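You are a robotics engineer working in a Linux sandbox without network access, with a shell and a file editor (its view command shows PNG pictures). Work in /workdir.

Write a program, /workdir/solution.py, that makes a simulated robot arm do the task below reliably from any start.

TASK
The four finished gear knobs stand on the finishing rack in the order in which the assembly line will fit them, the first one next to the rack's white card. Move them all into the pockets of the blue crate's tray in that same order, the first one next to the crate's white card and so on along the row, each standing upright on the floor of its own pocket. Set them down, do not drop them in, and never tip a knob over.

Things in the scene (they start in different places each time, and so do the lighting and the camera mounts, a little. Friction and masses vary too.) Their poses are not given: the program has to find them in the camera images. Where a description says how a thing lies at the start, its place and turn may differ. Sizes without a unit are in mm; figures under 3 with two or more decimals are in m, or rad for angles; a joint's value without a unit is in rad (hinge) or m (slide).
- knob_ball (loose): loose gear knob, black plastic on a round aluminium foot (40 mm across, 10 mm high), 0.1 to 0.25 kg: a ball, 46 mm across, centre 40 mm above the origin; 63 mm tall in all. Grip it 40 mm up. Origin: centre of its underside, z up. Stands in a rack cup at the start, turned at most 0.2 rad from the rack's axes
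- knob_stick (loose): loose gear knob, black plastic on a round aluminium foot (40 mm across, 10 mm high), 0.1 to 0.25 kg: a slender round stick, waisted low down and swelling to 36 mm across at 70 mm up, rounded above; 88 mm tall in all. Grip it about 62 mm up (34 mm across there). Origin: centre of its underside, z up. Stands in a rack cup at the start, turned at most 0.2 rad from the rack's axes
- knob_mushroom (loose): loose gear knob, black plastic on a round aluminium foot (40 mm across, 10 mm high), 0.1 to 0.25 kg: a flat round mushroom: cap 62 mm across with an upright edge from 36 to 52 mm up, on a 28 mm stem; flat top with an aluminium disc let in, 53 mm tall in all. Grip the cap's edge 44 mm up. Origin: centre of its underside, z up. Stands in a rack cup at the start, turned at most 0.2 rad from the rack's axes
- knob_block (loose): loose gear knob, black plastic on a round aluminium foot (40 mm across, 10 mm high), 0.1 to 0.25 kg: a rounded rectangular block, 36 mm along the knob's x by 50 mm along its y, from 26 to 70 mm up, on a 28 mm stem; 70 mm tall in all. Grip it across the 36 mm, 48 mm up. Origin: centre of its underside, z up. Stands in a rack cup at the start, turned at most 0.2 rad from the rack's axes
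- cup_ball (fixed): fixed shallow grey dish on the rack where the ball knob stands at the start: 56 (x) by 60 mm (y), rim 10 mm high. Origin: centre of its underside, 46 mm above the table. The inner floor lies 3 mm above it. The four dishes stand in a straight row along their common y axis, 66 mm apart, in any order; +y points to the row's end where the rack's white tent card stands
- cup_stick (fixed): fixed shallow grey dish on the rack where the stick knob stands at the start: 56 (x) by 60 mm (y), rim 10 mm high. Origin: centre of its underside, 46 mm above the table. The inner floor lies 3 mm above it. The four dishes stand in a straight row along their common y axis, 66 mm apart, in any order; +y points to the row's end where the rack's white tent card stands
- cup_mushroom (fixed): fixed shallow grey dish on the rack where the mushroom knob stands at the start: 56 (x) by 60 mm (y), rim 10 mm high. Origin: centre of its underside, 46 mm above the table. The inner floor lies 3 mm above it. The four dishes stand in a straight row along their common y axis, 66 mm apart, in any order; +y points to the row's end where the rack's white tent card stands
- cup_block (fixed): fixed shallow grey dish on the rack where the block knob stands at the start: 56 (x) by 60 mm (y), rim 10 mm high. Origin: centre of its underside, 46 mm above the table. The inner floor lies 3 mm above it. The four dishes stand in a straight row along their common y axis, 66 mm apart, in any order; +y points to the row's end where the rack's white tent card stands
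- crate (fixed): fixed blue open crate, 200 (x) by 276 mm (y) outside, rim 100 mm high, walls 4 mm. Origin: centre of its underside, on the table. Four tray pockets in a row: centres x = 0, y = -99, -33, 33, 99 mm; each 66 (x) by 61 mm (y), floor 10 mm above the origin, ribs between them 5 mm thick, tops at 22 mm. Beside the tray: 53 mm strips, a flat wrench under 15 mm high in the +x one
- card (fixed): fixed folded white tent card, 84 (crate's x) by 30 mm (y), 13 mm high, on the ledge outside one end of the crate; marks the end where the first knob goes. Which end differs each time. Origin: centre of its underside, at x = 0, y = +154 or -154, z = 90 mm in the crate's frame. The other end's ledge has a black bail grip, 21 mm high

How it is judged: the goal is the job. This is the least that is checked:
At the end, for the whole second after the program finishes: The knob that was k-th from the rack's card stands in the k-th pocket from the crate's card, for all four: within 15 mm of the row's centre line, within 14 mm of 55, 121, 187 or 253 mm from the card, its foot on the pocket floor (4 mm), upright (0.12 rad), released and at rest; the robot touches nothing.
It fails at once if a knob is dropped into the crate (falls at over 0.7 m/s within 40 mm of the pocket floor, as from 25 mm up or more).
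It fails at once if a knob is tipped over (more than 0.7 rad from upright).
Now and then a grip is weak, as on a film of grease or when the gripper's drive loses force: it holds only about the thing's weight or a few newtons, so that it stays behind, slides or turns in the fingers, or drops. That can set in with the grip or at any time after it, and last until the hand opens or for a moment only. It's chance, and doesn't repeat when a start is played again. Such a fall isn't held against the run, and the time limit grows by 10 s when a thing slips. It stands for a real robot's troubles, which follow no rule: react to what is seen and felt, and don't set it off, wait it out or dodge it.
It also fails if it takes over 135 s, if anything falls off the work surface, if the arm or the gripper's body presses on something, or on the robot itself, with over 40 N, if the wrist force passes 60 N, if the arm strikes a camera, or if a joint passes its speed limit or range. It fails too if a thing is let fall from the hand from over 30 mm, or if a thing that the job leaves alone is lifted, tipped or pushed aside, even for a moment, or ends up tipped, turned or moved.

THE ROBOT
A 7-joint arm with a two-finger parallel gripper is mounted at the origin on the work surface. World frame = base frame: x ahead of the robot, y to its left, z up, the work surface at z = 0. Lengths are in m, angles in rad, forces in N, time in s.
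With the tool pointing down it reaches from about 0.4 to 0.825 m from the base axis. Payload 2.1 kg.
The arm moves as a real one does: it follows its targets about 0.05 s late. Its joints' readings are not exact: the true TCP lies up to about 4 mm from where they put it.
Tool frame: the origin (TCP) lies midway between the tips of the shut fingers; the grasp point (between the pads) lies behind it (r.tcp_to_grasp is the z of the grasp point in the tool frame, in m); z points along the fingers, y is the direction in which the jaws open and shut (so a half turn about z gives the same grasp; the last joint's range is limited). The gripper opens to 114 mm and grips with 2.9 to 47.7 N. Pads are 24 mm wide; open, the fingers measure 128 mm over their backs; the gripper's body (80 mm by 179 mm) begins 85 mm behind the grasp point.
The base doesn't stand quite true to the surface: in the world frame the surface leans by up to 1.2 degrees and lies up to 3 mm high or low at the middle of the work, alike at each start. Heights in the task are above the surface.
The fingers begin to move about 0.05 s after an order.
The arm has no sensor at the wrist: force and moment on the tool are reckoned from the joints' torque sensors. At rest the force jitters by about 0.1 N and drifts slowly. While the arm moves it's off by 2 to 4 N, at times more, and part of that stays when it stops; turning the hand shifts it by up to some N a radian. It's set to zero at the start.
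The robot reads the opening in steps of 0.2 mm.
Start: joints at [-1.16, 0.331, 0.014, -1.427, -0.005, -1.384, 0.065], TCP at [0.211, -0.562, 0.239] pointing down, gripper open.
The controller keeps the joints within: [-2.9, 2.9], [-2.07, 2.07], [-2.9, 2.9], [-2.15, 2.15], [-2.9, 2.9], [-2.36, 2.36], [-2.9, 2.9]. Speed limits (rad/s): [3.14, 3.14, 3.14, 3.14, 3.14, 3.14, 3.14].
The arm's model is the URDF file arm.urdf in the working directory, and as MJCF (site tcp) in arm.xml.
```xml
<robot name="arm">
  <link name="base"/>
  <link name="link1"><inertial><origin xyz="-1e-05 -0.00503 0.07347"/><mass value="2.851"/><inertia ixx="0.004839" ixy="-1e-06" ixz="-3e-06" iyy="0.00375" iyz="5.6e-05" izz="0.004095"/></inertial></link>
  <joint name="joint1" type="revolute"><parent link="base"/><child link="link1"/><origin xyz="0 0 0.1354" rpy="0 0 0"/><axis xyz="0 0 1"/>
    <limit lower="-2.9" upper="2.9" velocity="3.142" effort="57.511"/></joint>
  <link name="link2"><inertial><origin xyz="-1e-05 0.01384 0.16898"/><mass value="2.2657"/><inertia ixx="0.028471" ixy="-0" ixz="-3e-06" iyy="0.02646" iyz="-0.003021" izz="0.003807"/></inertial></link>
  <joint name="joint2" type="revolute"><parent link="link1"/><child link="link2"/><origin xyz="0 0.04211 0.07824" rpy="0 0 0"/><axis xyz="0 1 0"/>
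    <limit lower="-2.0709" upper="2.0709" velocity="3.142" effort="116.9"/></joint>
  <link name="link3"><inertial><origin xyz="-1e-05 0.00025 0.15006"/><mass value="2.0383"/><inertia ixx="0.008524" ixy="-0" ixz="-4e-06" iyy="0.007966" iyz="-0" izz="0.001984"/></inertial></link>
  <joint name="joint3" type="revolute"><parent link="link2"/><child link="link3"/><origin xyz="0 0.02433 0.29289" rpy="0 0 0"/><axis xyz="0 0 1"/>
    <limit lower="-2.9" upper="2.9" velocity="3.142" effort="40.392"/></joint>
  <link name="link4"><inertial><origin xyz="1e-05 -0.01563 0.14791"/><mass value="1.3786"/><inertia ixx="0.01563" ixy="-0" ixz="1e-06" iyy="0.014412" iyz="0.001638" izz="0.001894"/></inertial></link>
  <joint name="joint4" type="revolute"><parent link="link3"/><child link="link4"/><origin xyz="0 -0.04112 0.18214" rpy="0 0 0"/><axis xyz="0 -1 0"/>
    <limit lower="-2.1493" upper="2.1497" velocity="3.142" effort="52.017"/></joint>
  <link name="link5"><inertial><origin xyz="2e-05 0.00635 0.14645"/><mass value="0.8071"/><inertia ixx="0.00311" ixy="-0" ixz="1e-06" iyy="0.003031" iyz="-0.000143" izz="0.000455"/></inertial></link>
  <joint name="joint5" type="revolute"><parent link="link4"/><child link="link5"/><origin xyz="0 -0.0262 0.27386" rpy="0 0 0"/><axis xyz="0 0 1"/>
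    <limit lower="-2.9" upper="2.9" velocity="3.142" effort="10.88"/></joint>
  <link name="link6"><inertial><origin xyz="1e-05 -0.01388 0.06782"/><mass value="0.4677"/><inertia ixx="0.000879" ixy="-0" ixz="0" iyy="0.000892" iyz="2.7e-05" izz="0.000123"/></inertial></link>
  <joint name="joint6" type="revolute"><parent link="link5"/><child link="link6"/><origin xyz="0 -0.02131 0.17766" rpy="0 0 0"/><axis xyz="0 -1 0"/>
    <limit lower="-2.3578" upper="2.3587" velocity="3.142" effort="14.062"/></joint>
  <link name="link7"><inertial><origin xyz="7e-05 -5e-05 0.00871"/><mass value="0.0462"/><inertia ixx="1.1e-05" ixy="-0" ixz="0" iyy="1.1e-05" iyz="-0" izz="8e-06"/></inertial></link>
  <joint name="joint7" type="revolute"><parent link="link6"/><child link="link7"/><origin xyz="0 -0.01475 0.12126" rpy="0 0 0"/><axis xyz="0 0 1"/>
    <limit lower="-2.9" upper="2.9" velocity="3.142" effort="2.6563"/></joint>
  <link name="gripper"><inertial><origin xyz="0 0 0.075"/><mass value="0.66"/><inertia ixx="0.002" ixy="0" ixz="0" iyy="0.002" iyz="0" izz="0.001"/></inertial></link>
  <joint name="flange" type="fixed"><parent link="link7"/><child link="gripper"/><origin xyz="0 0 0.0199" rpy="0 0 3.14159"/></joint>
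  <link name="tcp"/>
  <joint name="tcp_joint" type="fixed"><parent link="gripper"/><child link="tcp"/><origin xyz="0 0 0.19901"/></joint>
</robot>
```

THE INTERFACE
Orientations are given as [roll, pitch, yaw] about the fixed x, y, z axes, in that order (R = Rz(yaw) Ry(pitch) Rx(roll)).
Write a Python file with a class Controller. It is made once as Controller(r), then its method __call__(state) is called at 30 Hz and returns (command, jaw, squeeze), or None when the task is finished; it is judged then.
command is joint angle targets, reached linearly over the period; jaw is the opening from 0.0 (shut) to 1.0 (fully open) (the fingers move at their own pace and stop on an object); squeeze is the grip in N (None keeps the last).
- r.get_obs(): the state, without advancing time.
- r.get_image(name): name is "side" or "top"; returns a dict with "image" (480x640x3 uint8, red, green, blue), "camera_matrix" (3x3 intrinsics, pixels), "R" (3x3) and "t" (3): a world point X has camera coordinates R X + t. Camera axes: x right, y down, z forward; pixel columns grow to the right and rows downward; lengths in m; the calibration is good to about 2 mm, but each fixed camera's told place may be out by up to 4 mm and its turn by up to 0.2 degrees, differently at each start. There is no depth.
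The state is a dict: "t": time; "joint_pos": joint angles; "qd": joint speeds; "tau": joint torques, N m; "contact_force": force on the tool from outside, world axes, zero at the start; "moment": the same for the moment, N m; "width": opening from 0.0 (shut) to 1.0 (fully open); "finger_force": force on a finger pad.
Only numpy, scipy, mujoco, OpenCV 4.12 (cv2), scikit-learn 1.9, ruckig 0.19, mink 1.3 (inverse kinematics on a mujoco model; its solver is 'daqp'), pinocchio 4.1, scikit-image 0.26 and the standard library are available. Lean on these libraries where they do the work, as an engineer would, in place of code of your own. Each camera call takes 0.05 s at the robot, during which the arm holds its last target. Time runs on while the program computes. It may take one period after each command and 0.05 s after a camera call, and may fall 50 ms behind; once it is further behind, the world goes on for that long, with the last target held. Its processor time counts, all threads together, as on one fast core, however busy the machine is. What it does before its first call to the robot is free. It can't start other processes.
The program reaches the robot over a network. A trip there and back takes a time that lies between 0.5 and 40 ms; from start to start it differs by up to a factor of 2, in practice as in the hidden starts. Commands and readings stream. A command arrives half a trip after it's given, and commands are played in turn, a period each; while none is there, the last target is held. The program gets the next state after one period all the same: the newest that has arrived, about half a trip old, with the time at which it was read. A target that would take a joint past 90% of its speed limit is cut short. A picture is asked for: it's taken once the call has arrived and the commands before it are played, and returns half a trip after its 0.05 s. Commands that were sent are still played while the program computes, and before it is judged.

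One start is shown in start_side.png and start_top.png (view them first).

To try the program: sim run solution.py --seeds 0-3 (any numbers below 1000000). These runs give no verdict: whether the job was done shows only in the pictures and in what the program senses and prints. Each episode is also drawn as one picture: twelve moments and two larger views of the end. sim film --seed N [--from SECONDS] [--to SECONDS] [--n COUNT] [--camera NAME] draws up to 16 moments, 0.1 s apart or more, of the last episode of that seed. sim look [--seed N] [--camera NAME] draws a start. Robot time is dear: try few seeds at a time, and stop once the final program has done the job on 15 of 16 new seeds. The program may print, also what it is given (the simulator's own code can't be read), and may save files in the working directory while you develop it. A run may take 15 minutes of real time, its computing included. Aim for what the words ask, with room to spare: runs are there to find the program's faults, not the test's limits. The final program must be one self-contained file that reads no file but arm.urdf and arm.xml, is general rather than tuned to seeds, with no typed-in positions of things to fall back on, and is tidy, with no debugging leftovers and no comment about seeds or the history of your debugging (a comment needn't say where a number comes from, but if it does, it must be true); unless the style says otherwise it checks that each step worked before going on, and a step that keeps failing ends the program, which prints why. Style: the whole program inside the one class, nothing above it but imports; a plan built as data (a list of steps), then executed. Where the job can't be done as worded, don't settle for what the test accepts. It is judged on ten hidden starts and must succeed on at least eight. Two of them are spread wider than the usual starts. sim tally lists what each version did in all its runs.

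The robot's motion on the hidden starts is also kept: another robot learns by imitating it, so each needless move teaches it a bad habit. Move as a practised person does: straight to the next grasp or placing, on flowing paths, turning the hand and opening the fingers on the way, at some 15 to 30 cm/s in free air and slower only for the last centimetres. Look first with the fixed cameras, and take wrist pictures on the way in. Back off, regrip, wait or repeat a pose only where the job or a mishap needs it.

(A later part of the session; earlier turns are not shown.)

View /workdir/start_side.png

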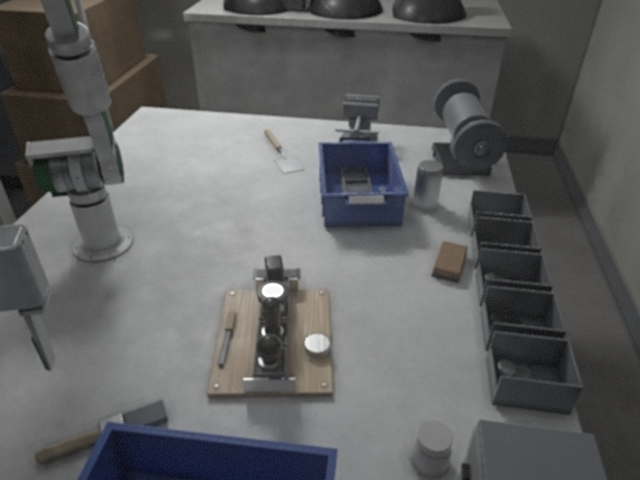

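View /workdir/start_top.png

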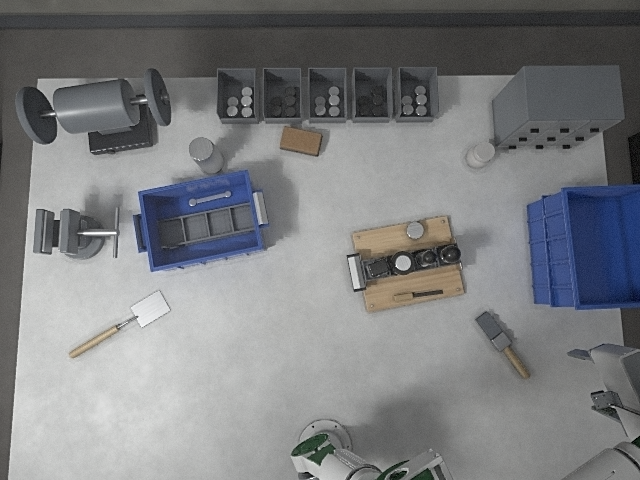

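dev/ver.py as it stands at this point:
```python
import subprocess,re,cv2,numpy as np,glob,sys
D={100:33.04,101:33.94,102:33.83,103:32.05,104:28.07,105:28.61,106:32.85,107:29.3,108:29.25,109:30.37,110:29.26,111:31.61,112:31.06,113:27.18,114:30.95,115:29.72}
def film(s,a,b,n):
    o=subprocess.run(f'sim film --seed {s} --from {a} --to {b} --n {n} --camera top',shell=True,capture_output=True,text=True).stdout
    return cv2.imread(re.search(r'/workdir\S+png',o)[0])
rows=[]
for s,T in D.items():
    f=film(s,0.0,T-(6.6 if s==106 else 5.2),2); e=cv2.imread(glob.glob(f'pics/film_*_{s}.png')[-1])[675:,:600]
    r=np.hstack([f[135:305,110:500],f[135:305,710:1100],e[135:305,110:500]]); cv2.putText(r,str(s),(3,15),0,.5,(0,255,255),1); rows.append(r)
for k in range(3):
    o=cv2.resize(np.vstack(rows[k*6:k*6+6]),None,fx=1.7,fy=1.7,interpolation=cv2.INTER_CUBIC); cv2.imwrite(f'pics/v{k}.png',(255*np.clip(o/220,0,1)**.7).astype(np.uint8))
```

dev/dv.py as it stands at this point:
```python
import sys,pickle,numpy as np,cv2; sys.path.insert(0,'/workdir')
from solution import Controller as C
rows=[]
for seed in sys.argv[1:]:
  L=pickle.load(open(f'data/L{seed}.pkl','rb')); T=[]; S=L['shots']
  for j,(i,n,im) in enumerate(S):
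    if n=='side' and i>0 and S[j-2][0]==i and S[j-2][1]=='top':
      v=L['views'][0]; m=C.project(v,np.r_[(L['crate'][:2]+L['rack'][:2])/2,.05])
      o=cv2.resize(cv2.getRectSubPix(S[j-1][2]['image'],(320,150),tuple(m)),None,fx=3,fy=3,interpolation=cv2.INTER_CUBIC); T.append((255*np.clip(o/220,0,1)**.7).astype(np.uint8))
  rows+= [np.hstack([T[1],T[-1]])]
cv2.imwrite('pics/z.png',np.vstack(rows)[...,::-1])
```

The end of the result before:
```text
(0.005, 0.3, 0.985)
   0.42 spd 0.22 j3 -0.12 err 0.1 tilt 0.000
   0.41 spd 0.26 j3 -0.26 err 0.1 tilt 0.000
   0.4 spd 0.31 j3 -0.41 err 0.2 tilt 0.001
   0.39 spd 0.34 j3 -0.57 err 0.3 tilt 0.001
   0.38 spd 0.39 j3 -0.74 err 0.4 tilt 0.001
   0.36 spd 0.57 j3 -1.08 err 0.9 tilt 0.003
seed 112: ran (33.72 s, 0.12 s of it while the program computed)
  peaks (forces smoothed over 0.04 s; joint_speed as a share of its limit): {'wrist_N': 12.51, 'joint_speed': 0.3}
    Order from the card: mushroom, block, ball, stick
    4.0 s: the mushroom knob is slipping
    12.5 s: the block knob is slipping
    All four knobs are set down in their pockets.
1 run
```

```bash
cd /workdir; (sim run solution.py --seeds 200-207; sim run solution.py --seeds 208-215) | tee /tmp/r3.txt | grep -v "printed\|picture"
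```

```text
seed 200: ran (30.94 s, 0.07 s of it while the program computed)
  peaks (forces smoothed over 0.04 s; joint_speed as a share of its limit): {'wrist_N': 6.96, 'joint_speed': 0.26}
    Order from the card: block, stick, mushroom, ball
    17.1 s: the mushroom knob is slipping
    All four knobs are set down in their pockets.
seed 201: ran (27.77 s)
  peaks (forces smoothed over 0.04 s; joint_speed as a share of its limit): {'wrist_N': 5.47, 'joint_speed': 0.22}
    Order from the card: block, mushroom, ball, stick
    All four knobs are set down in their pockets.
seed 202: ran (31.75 s)
  peaks (forces smoothed over 0.04 s; joint_speed as a share of its limit): {'wrist_N': 6.85, 'joint_speed': 0.25}
    Order from the card: stick, block, mushroom, ball
    All four knobs are set down in their pockets.
seed 203: ran (31.24 s, 0.1 s of it while the program computed)
  peaks (forces smoothed over 0.04 s; joint_speed as a share of its limit): {'wrist_N': 10.19, 'joint_speed': 0.27}
    Order from the card: block, ball, stick, mushroom
    All four knobs are set down in their pockets.
seed 204: ran (30.2 s, 0.15 s of it while the program computed)
  peaks (forces smoothed over 0.04 s; joint_speed as a share of its limit): {'wrist_N': 7.97, 'joint_speed': 0.26}
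    Order from the card: ball, block, mushroom, stick
    All four knobs are set down in their pockets.
seed 205: ran (28.66 s, 0.09 s of it while the program computed)
  peaks (forces smoothed over 0.04 s; joint_speed as a share of its limit): {'wrist_N': 4.96, 'joint_speed': 0.28}
    Order from the card: block, stick, mushroom, ball
    All four knobs are set down in their pockets.
seed 206: ran (27.33 s, 0.18 s of it while the program computed)
  peaks (forces smoothed over 0.04 s; joint_speed as a share of its limit): {'wrist_N': 6.78, 'joint_speed': 0.34}
    Order from the card: stick, mushroom, block, ball
    All four knobs are set down in their pockets.
seed 207: ran (29.16 s, 0.14 s of it while the program computed)
  peaks (forces smoothed over 0.04 s; joint_speed as a share of its limit): {'wrist_N': 5.0, 'joint_speed': 0.28}
    Order from the card: block, ball, mushroom, stick
    All four knobs are set down in their pockets.
8 run
seed 208: ran (31.15 s, 0.11 s of it while the program computed)
  peaks (forces smoothed over 0.04 s; joint_speed as a share of its limit): {'wrist_N': 6.82, 'joint_speed': 0.26}
    Order from the card: ball, block, stick, mushroom
    All four knobs are set down in their pockets.
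seed 209: ran (32.1 s, 0.12 s of it while the program computed)
  peaks (forces smoothed over 0.04 s; joint_speed as a share of its limit): {'wrist_N': 8.76, 'joint_speed': 0.32}
    Order from the card: block, mushroom, ball, stick
    All four knobs are set down in their pockets.
seed 210: ran (33.25 s, 0.15 s of it while the program computed)
  peaks (forces smoothed over 0.04 s; joint_speed as a share of its limit): {'wrist_N': 4.87, 'joint_speed': 0.27}
    Order from the card: block, ball, stick, mushroom
    All four knobs are set down in their pockets.
seed 211: ran (31.53 s, 0.12 s of it while the program computed)
  peaks (forces smoothed over 0.04 s; joint_speed as a share of its limit): {'wrist_N': 7.31, 'joint_speed': 0.26}
    Order from the card: block, stick, mushroom, ball
    All four knobs are set down in their pockets.
seed 212: ran (28.73 s, 0.16 s of it while the program computed)
  peaks (forces smoothed over 0.04 s; joint_speed as a share of its limit): {'wrist_N': 6.33, 'joint_speed': 0.26}
    Order from the card: block, ball, mushroom, stick
    All four knobs are set down in their pockets.
seed 213: ran (35.63 s, 0.12 s of it while the program computed)
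  peaks (forces smoothed over 0.04 s; joint_speed as a share of its limit): {'wrist_N': 8.06, 'joint_speed': 0.28}
    Order from the card: stick, ball, block, mushroom
    9.6 s: the stick knob is not seen standing in its pocket
    All four knobs are set down in their pockets.
seed 214: ran (31.18 s, 0.11 s of it while the program computed)
  peaks (forces smoothed over 0.04 s; joint_speed as a share of its limit): {'wrist_N': 7.86, 'joint_speed': 0.29}
    Order from the card: stick, ball, block, mushroom
    All four knobs are set down in their pockets.
seed 215: ran (28.97 s, 0.12 s of it while the program computed)
  peaks (forces smoothed over 0.04 s; joint_speed as a share of its limit): {'wrist_N': 6.15, 'joint_speed': 0.22}
    Order from the card: block, mushroom, ball, stick
    All four knobs are set down in their pockets.
8 run
```

```bash
cd /workdir; python3 - <<'E'
import re
D={int(a):float(b) for a,b in re.findall(r'seed (\d+): ran \(([\d.]+)',open('/tmp/r3.txt').read())}
s=open('dev/ver.py').read(); s=re.sub(r'D=\{.*\}','D='+repr(D),s); open('dev/ver.py','w').write(s)
E
python3 dev/ver.py; sim film --seed 213 --from 6.5 --to 16 --n 12 --camera top; sim tally
```

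View /workdir/pics/v0.png

View /workdir/pics/v1.png

View /workdir/pics/v2.png

```text
picture: /workdir/pics/part_34_213.png
version 1, dev/capture.py: 2 runs, on seeds 0-1; peak wrist force 1 N, highest fall 0 mm, largest shift of a thing to be left alone 0 mm
version 2, dev/capture.py: 18 runs, on seeds 2-19; peak wrist force 1 N, highest fall 0 mm, largest shift of a thing to be left alone 0 mm
version 3, dev/logged.py: 2 runs, on seeds 0-1; peak wrist force 11 N, highest fall 0 mm, largest shift of a thing to be left alone 0 mm
version 4, dev/logged.py: 8 runs, on seeds 2-9; peak wrist force 31 N, highest fall 0 mm, largest shift of a thing to be left alone 0 mm
version 5, dev/logged.py: 4 runs, on seeds 20-23; peak wrist force 6 N, highest fall 126 mm, largest shift of a thing to be left alone 25 mm
version 6, dev/logged.py: 4 runs, on seeds 24-27; peak wrist force 8 N, highest fall 0 mm, largest shift of a thing to be left alone 0 mm
version 7, dev/logged.py: 2 runs, on seeds 28-29; peak wrist force 9 N, highest fall 16 mm, largest shift of a thing to be left alone 0 mm
version 8, dev/logged.py: 2 runs, on seeds 30-31; peak wrist force 12 N, highest fall 28 mm, largest shift of a thing to be left alone 0 mm
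version 9, dev/logged.py: 2 runs, on seeds 32-33; peak wrist force 17 N, highest fall 0 mm, largest shift of a thing to be left alone 0 mm
version 10, dev/logged.py: 2 runs, on seeds 34-35; peak wrist force 8 N, highest fall 4 mm, largest shift of a thing to be left alone 0 mm
version 11, solution.py: 16 runs, on seeds 100-115; peak wrist force 13 N, highest fall 0 mm, largest shift of a thing to be left alone 0 mm
version 12, solution.py as it stands: 17 runs, on seeds 112,200-215; peak wrist force 12 N, highest fall 0 mm, largest shift of a thing to be left alone 0 mm
```

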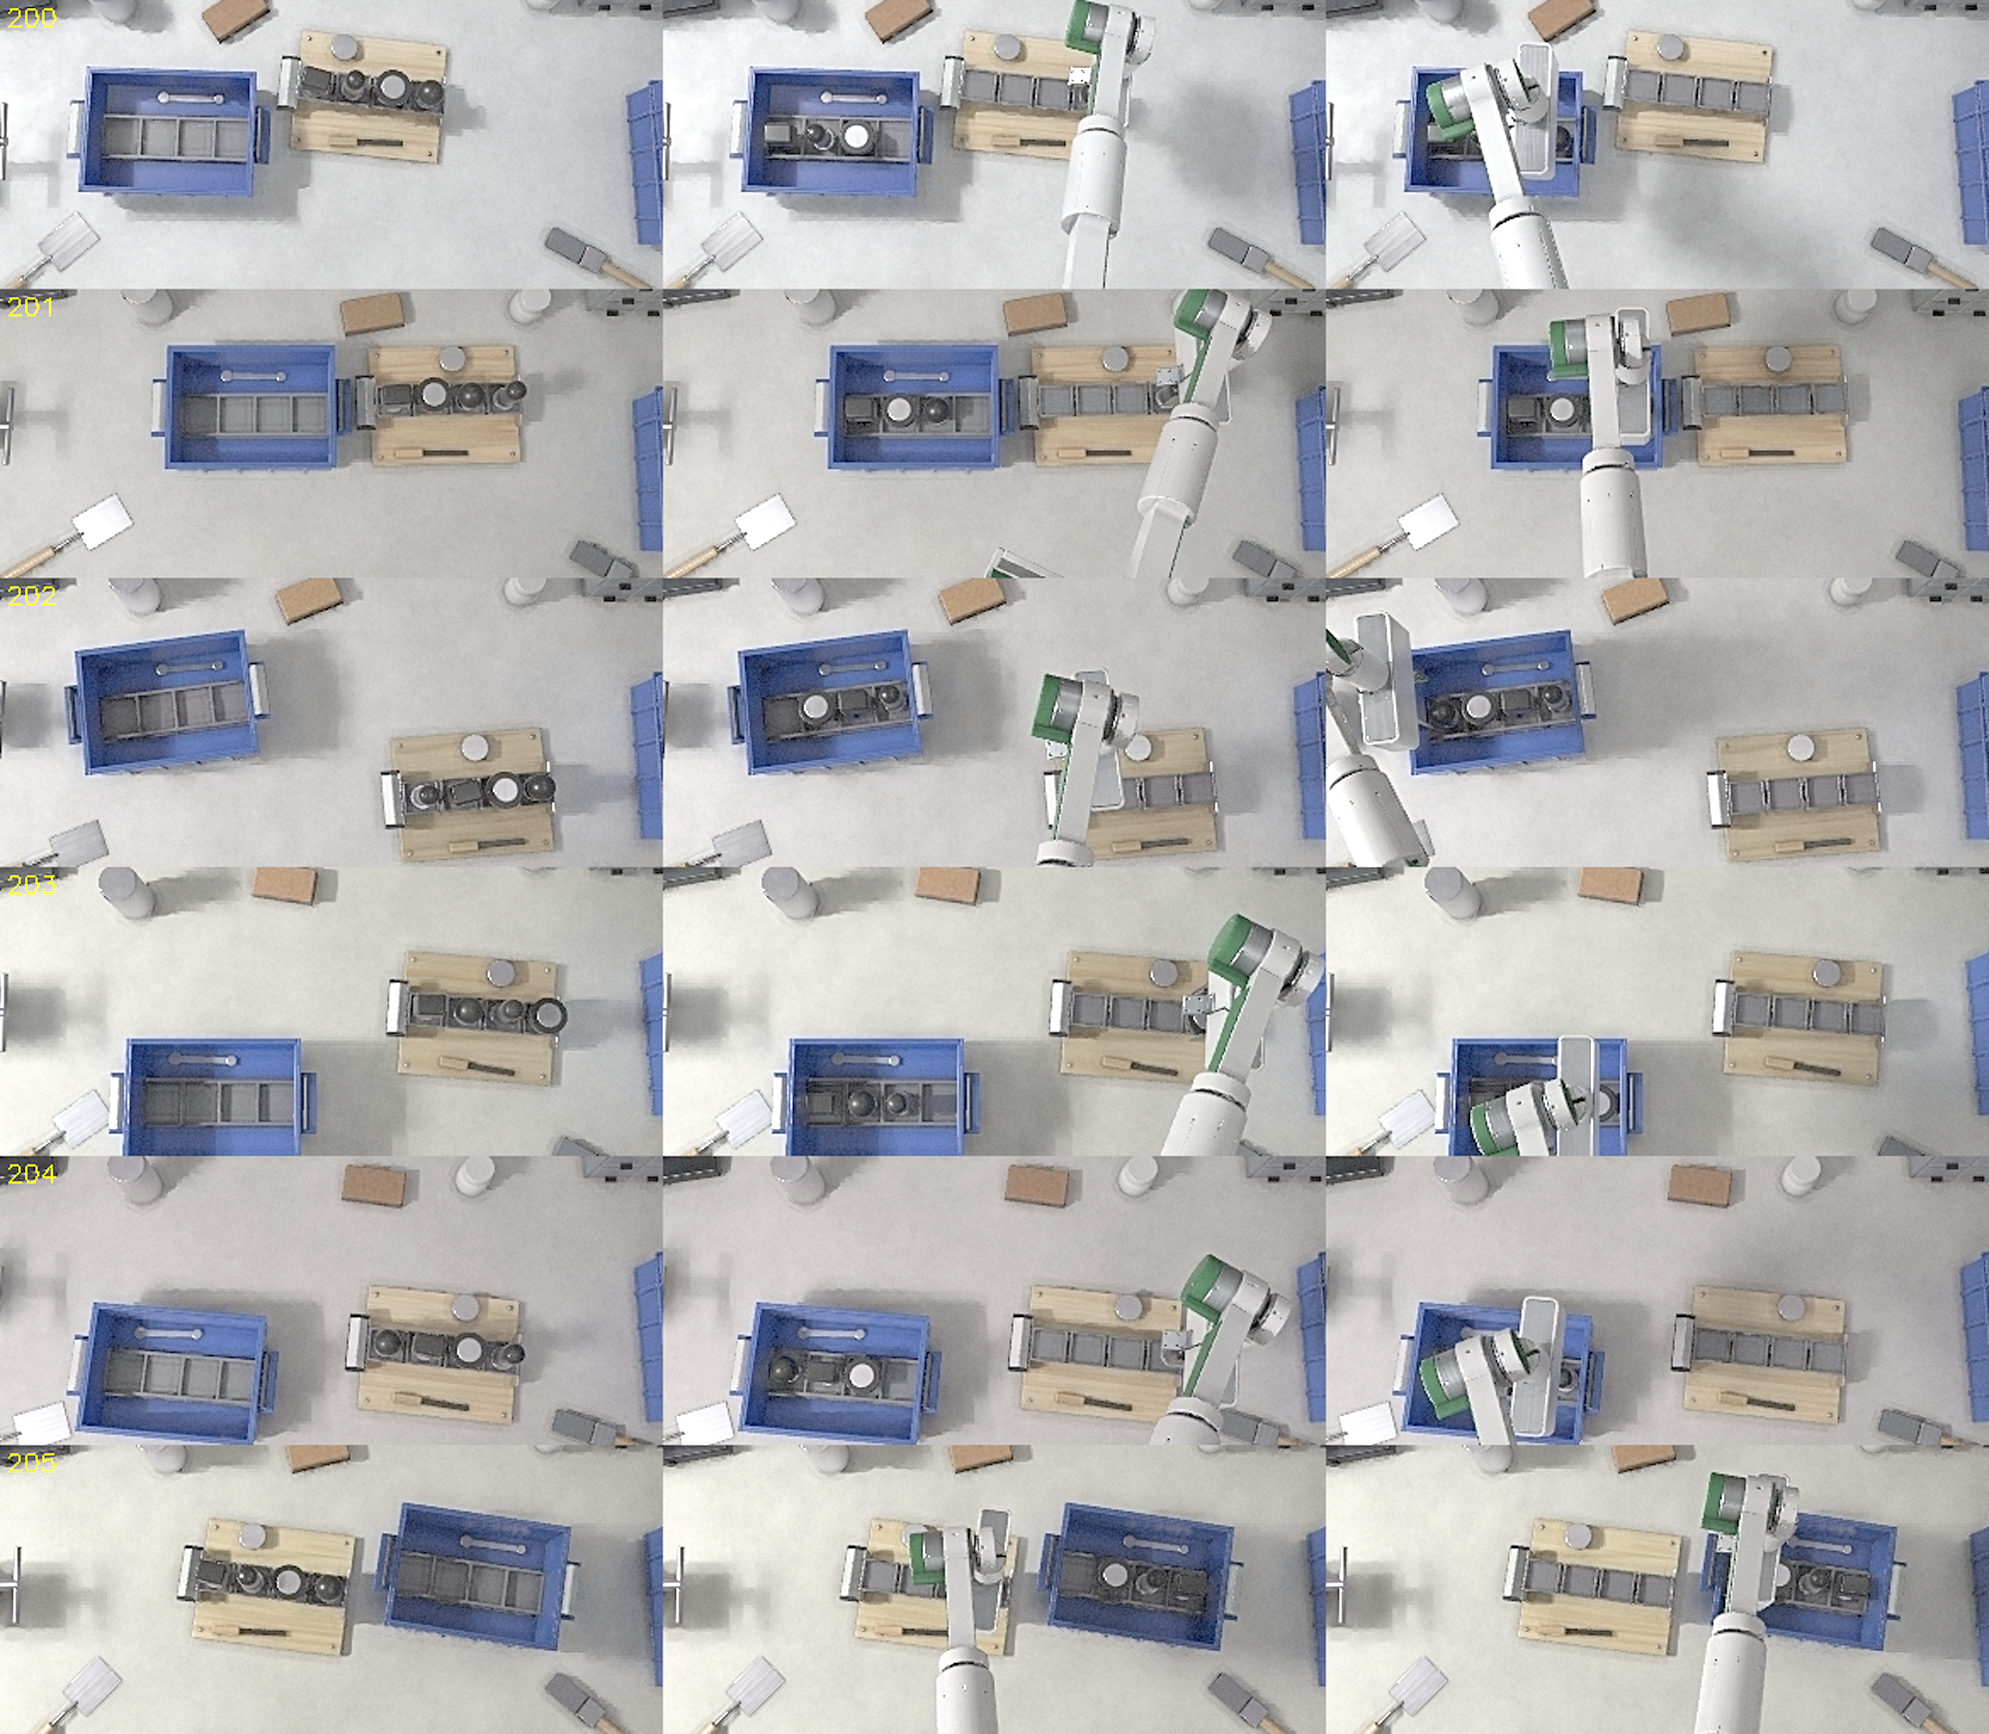

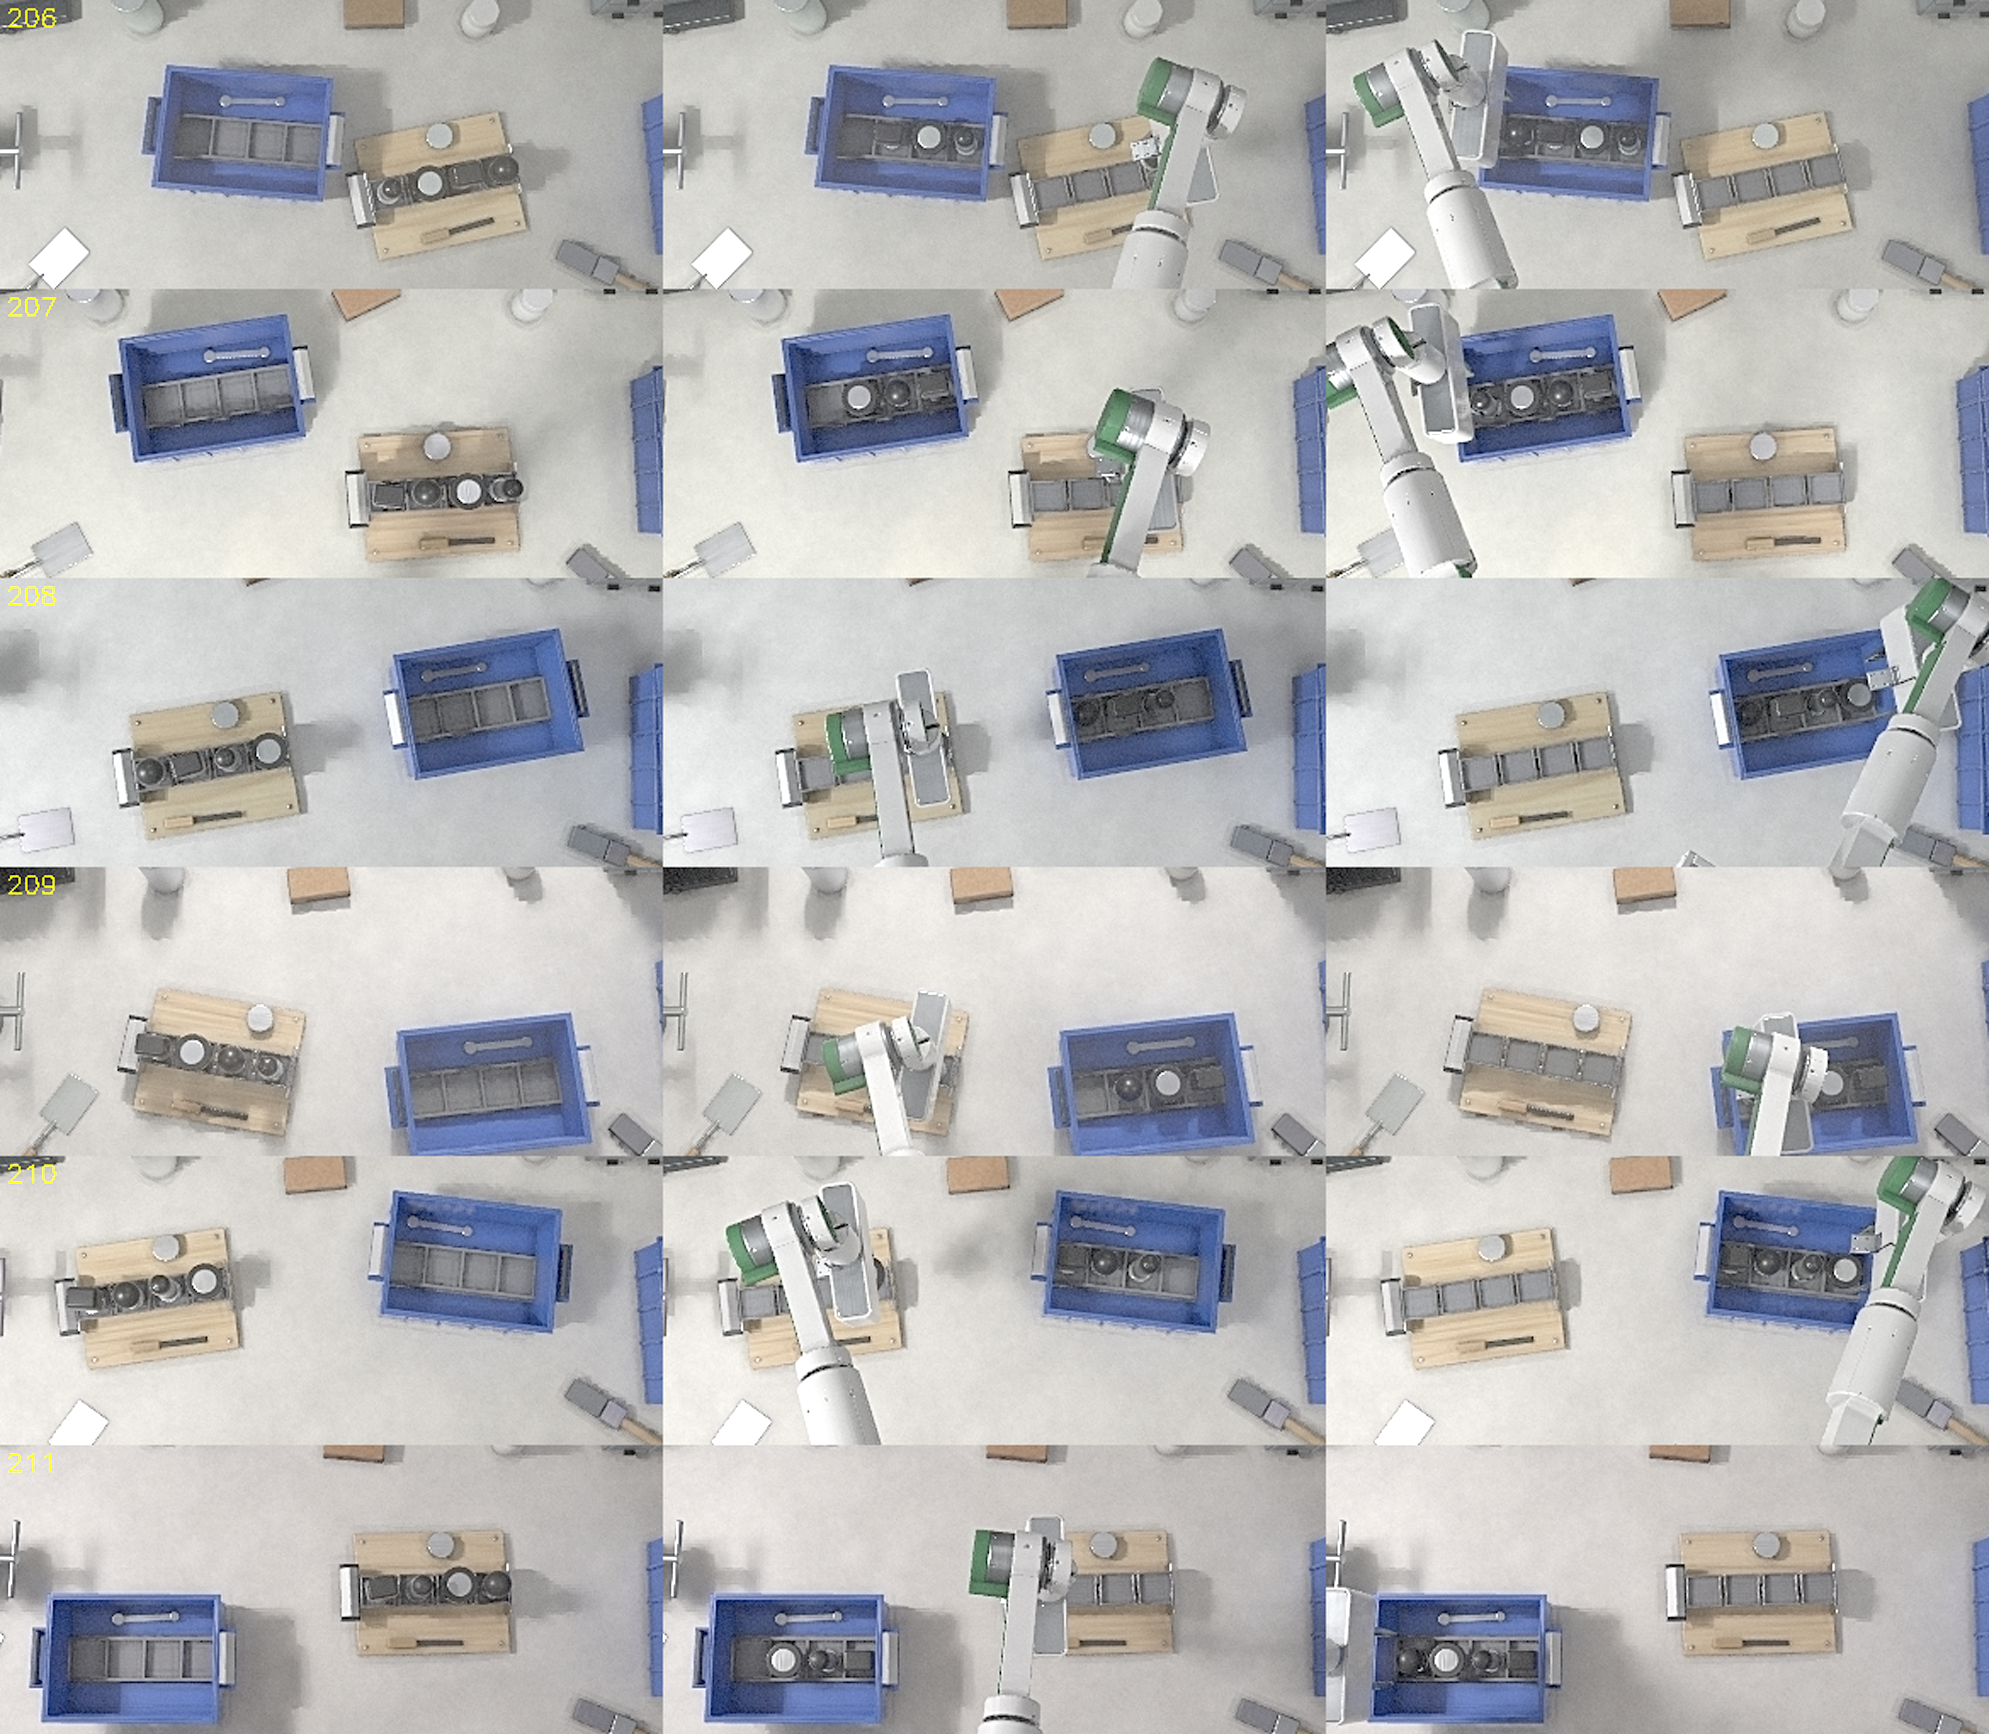

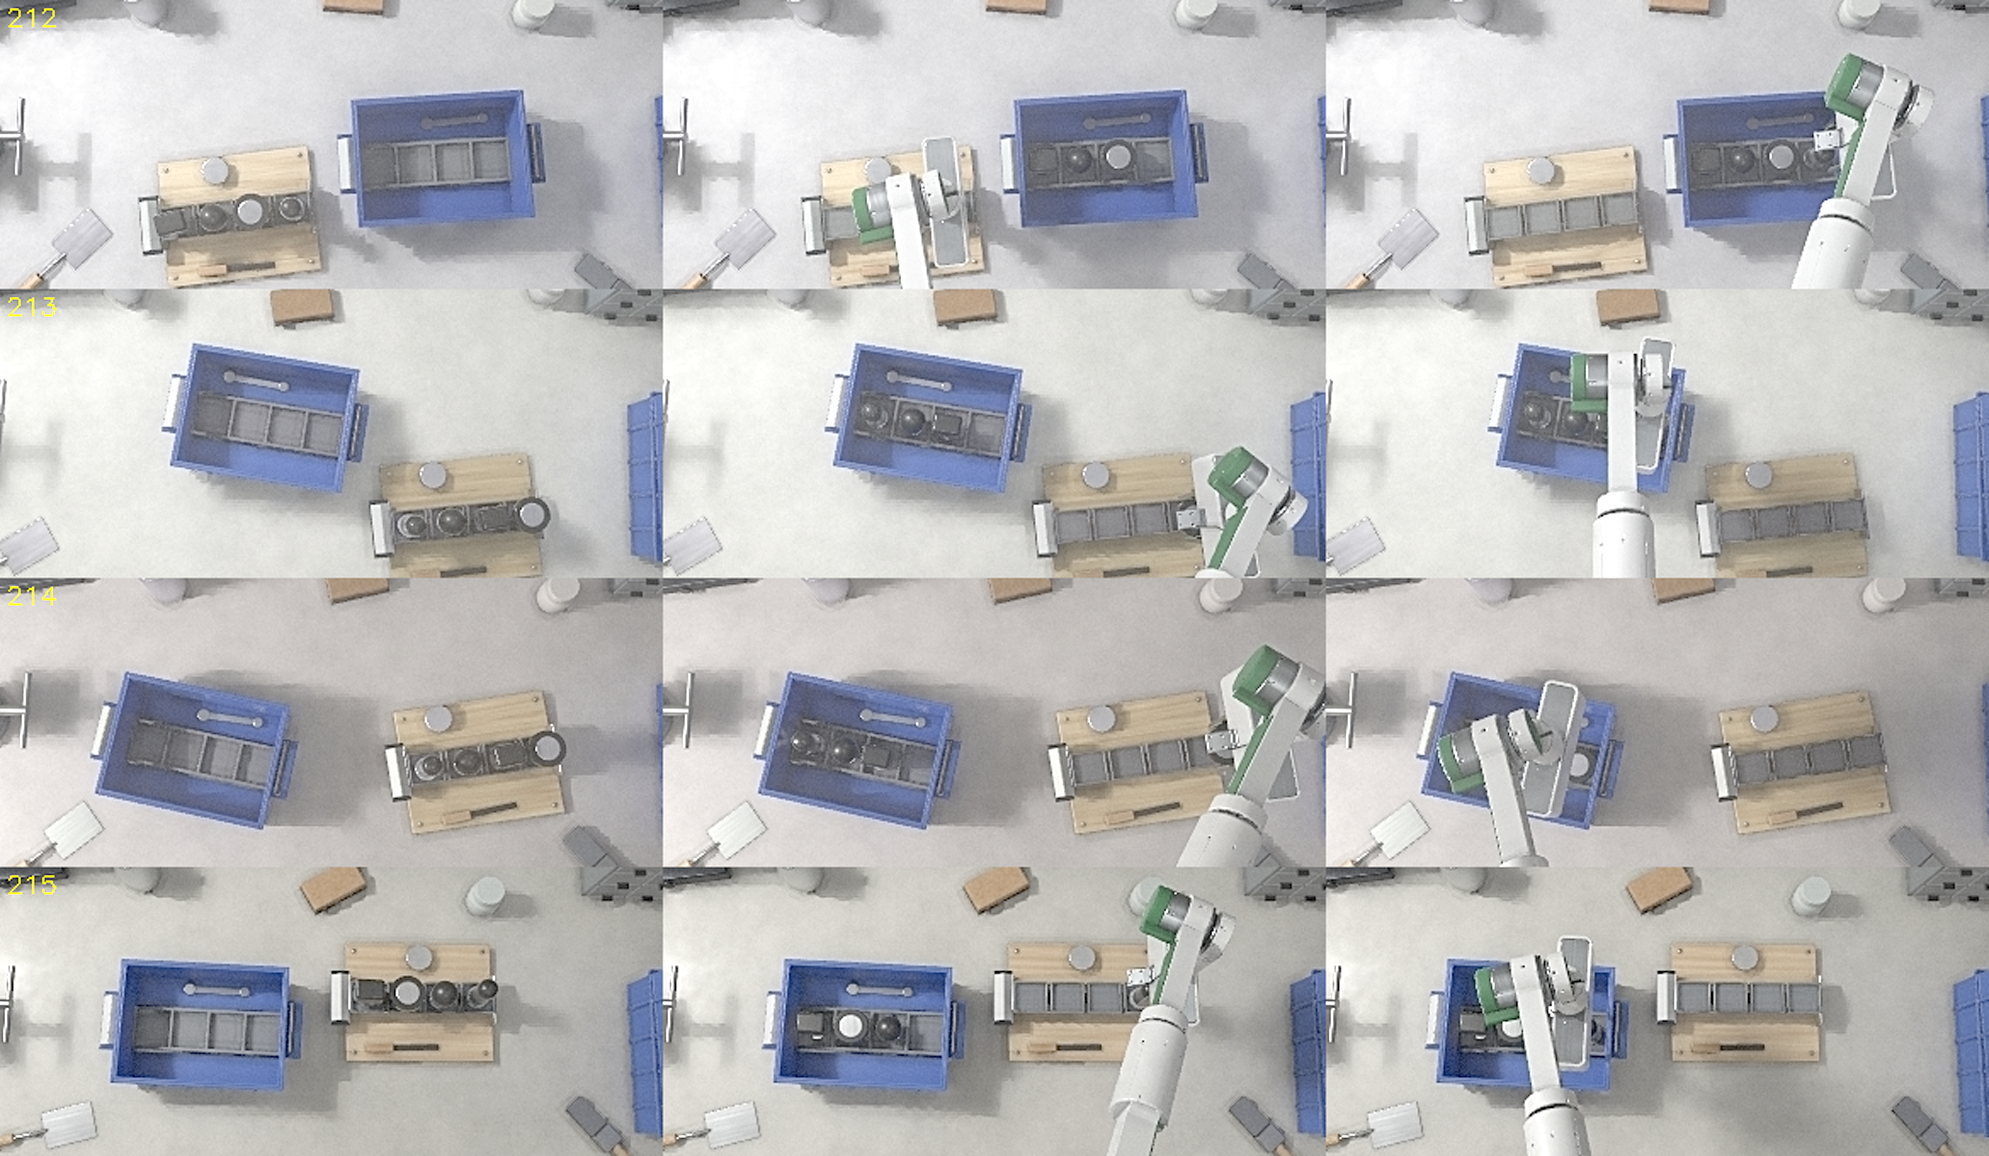

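```bash
cd /workdir; python3 - <<'E'
import cv2,glob,numpy as np
T=[cv2.imread(glob.glob(f'pics/film_*_{s}.png')[-1])[675+90:675+340,780:1020] for s in(201,205,209,213)]
o=cv2.resize(np.hstack(T),None,fx=2,fy=2,interpolation=cv2.INTER_CUBIC); cv2.imwrite('pics/z.png',(255*(o/255)**.7).astype(np.uint8))
E
grep -n "print\|seed\|PW\|self.step" solution.py; sed -n 1,12p solution.py; awk 'length>120' solution.py
```

View /workdir/pics/z.png

View /workdir/pics/part_34_213.png

```text
106:            print(f"Stopped: {why}")
128:                print(f"{self.state['t']:.1f} s: the {knob.kind} knob {what}")
137:        print("All four knobs are set down in their pockets.")
171:                print(f"{self.state['t']:.1f} s: the {knob.kind} knob is slipping; gripping harder")
478:        print("Order from the card:", ", ".join(knob.kind for knob in self.knobs))
import itertools
from types import SimpleNamespace

import cv2
import mink
import mujoco
import numpy as np
from scipy.ndimage import gaussian_filter1d, map_coordinates
from scipy.optimize import least_squares
from scipy.spatial.transform import Rotation
```

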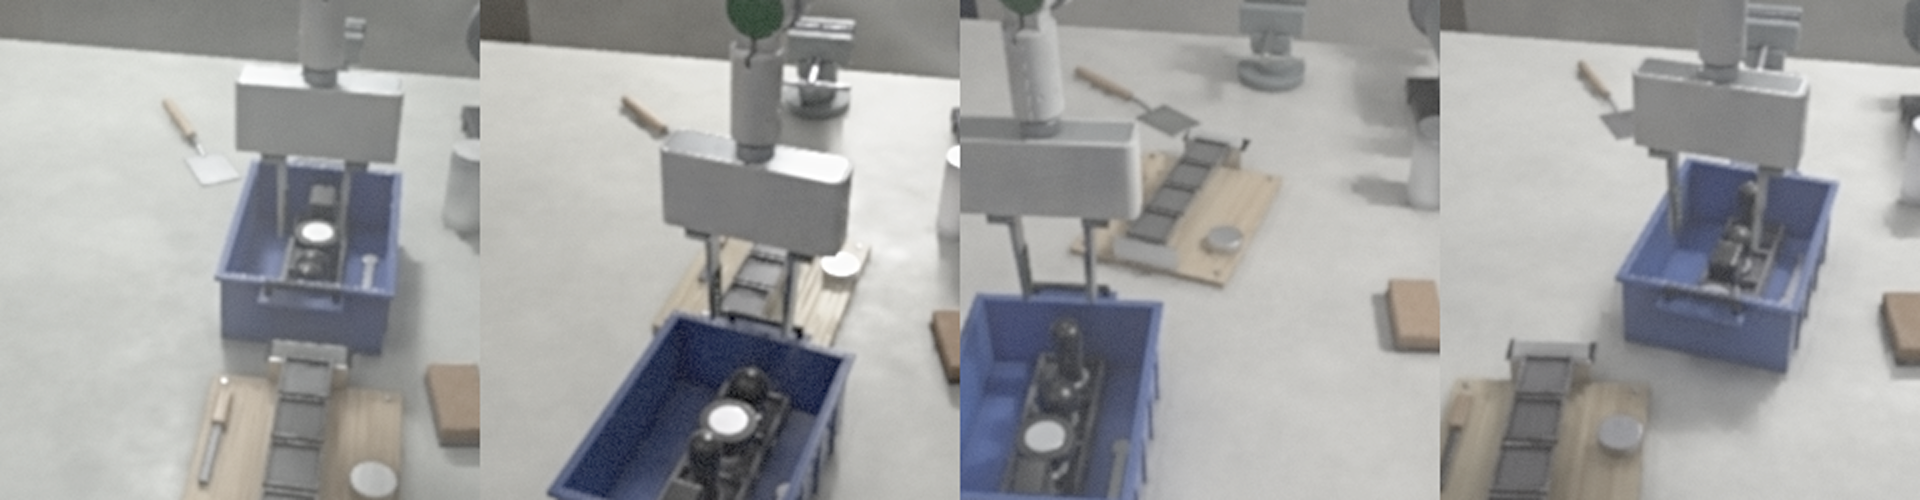

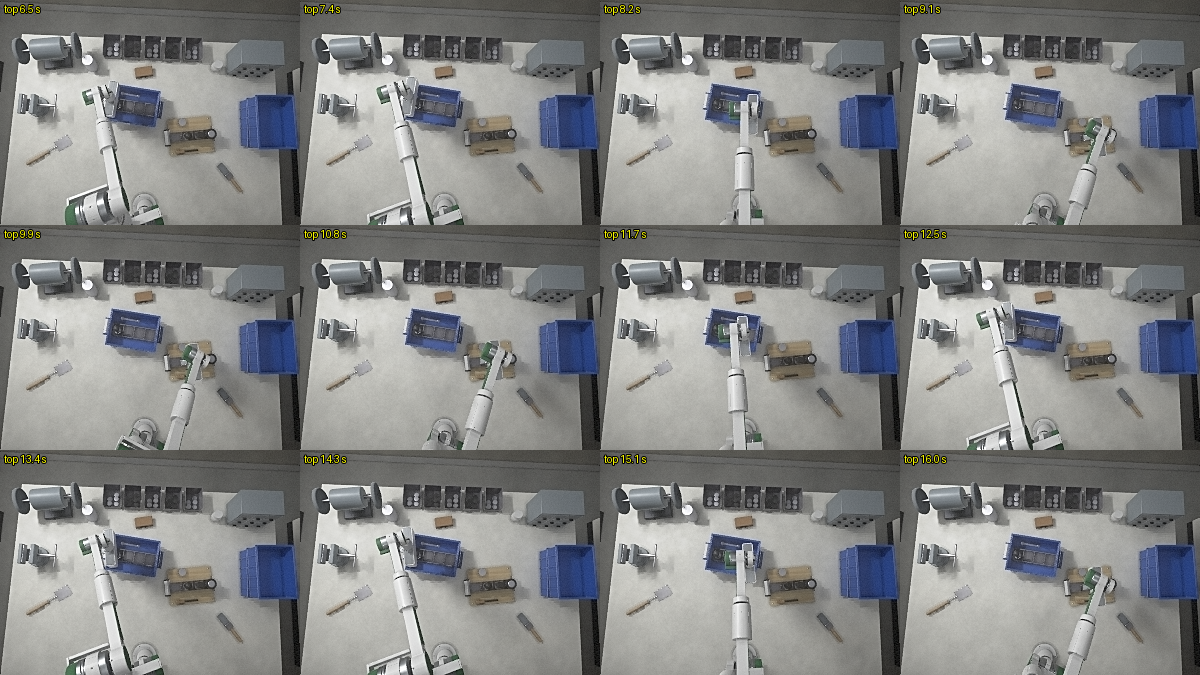

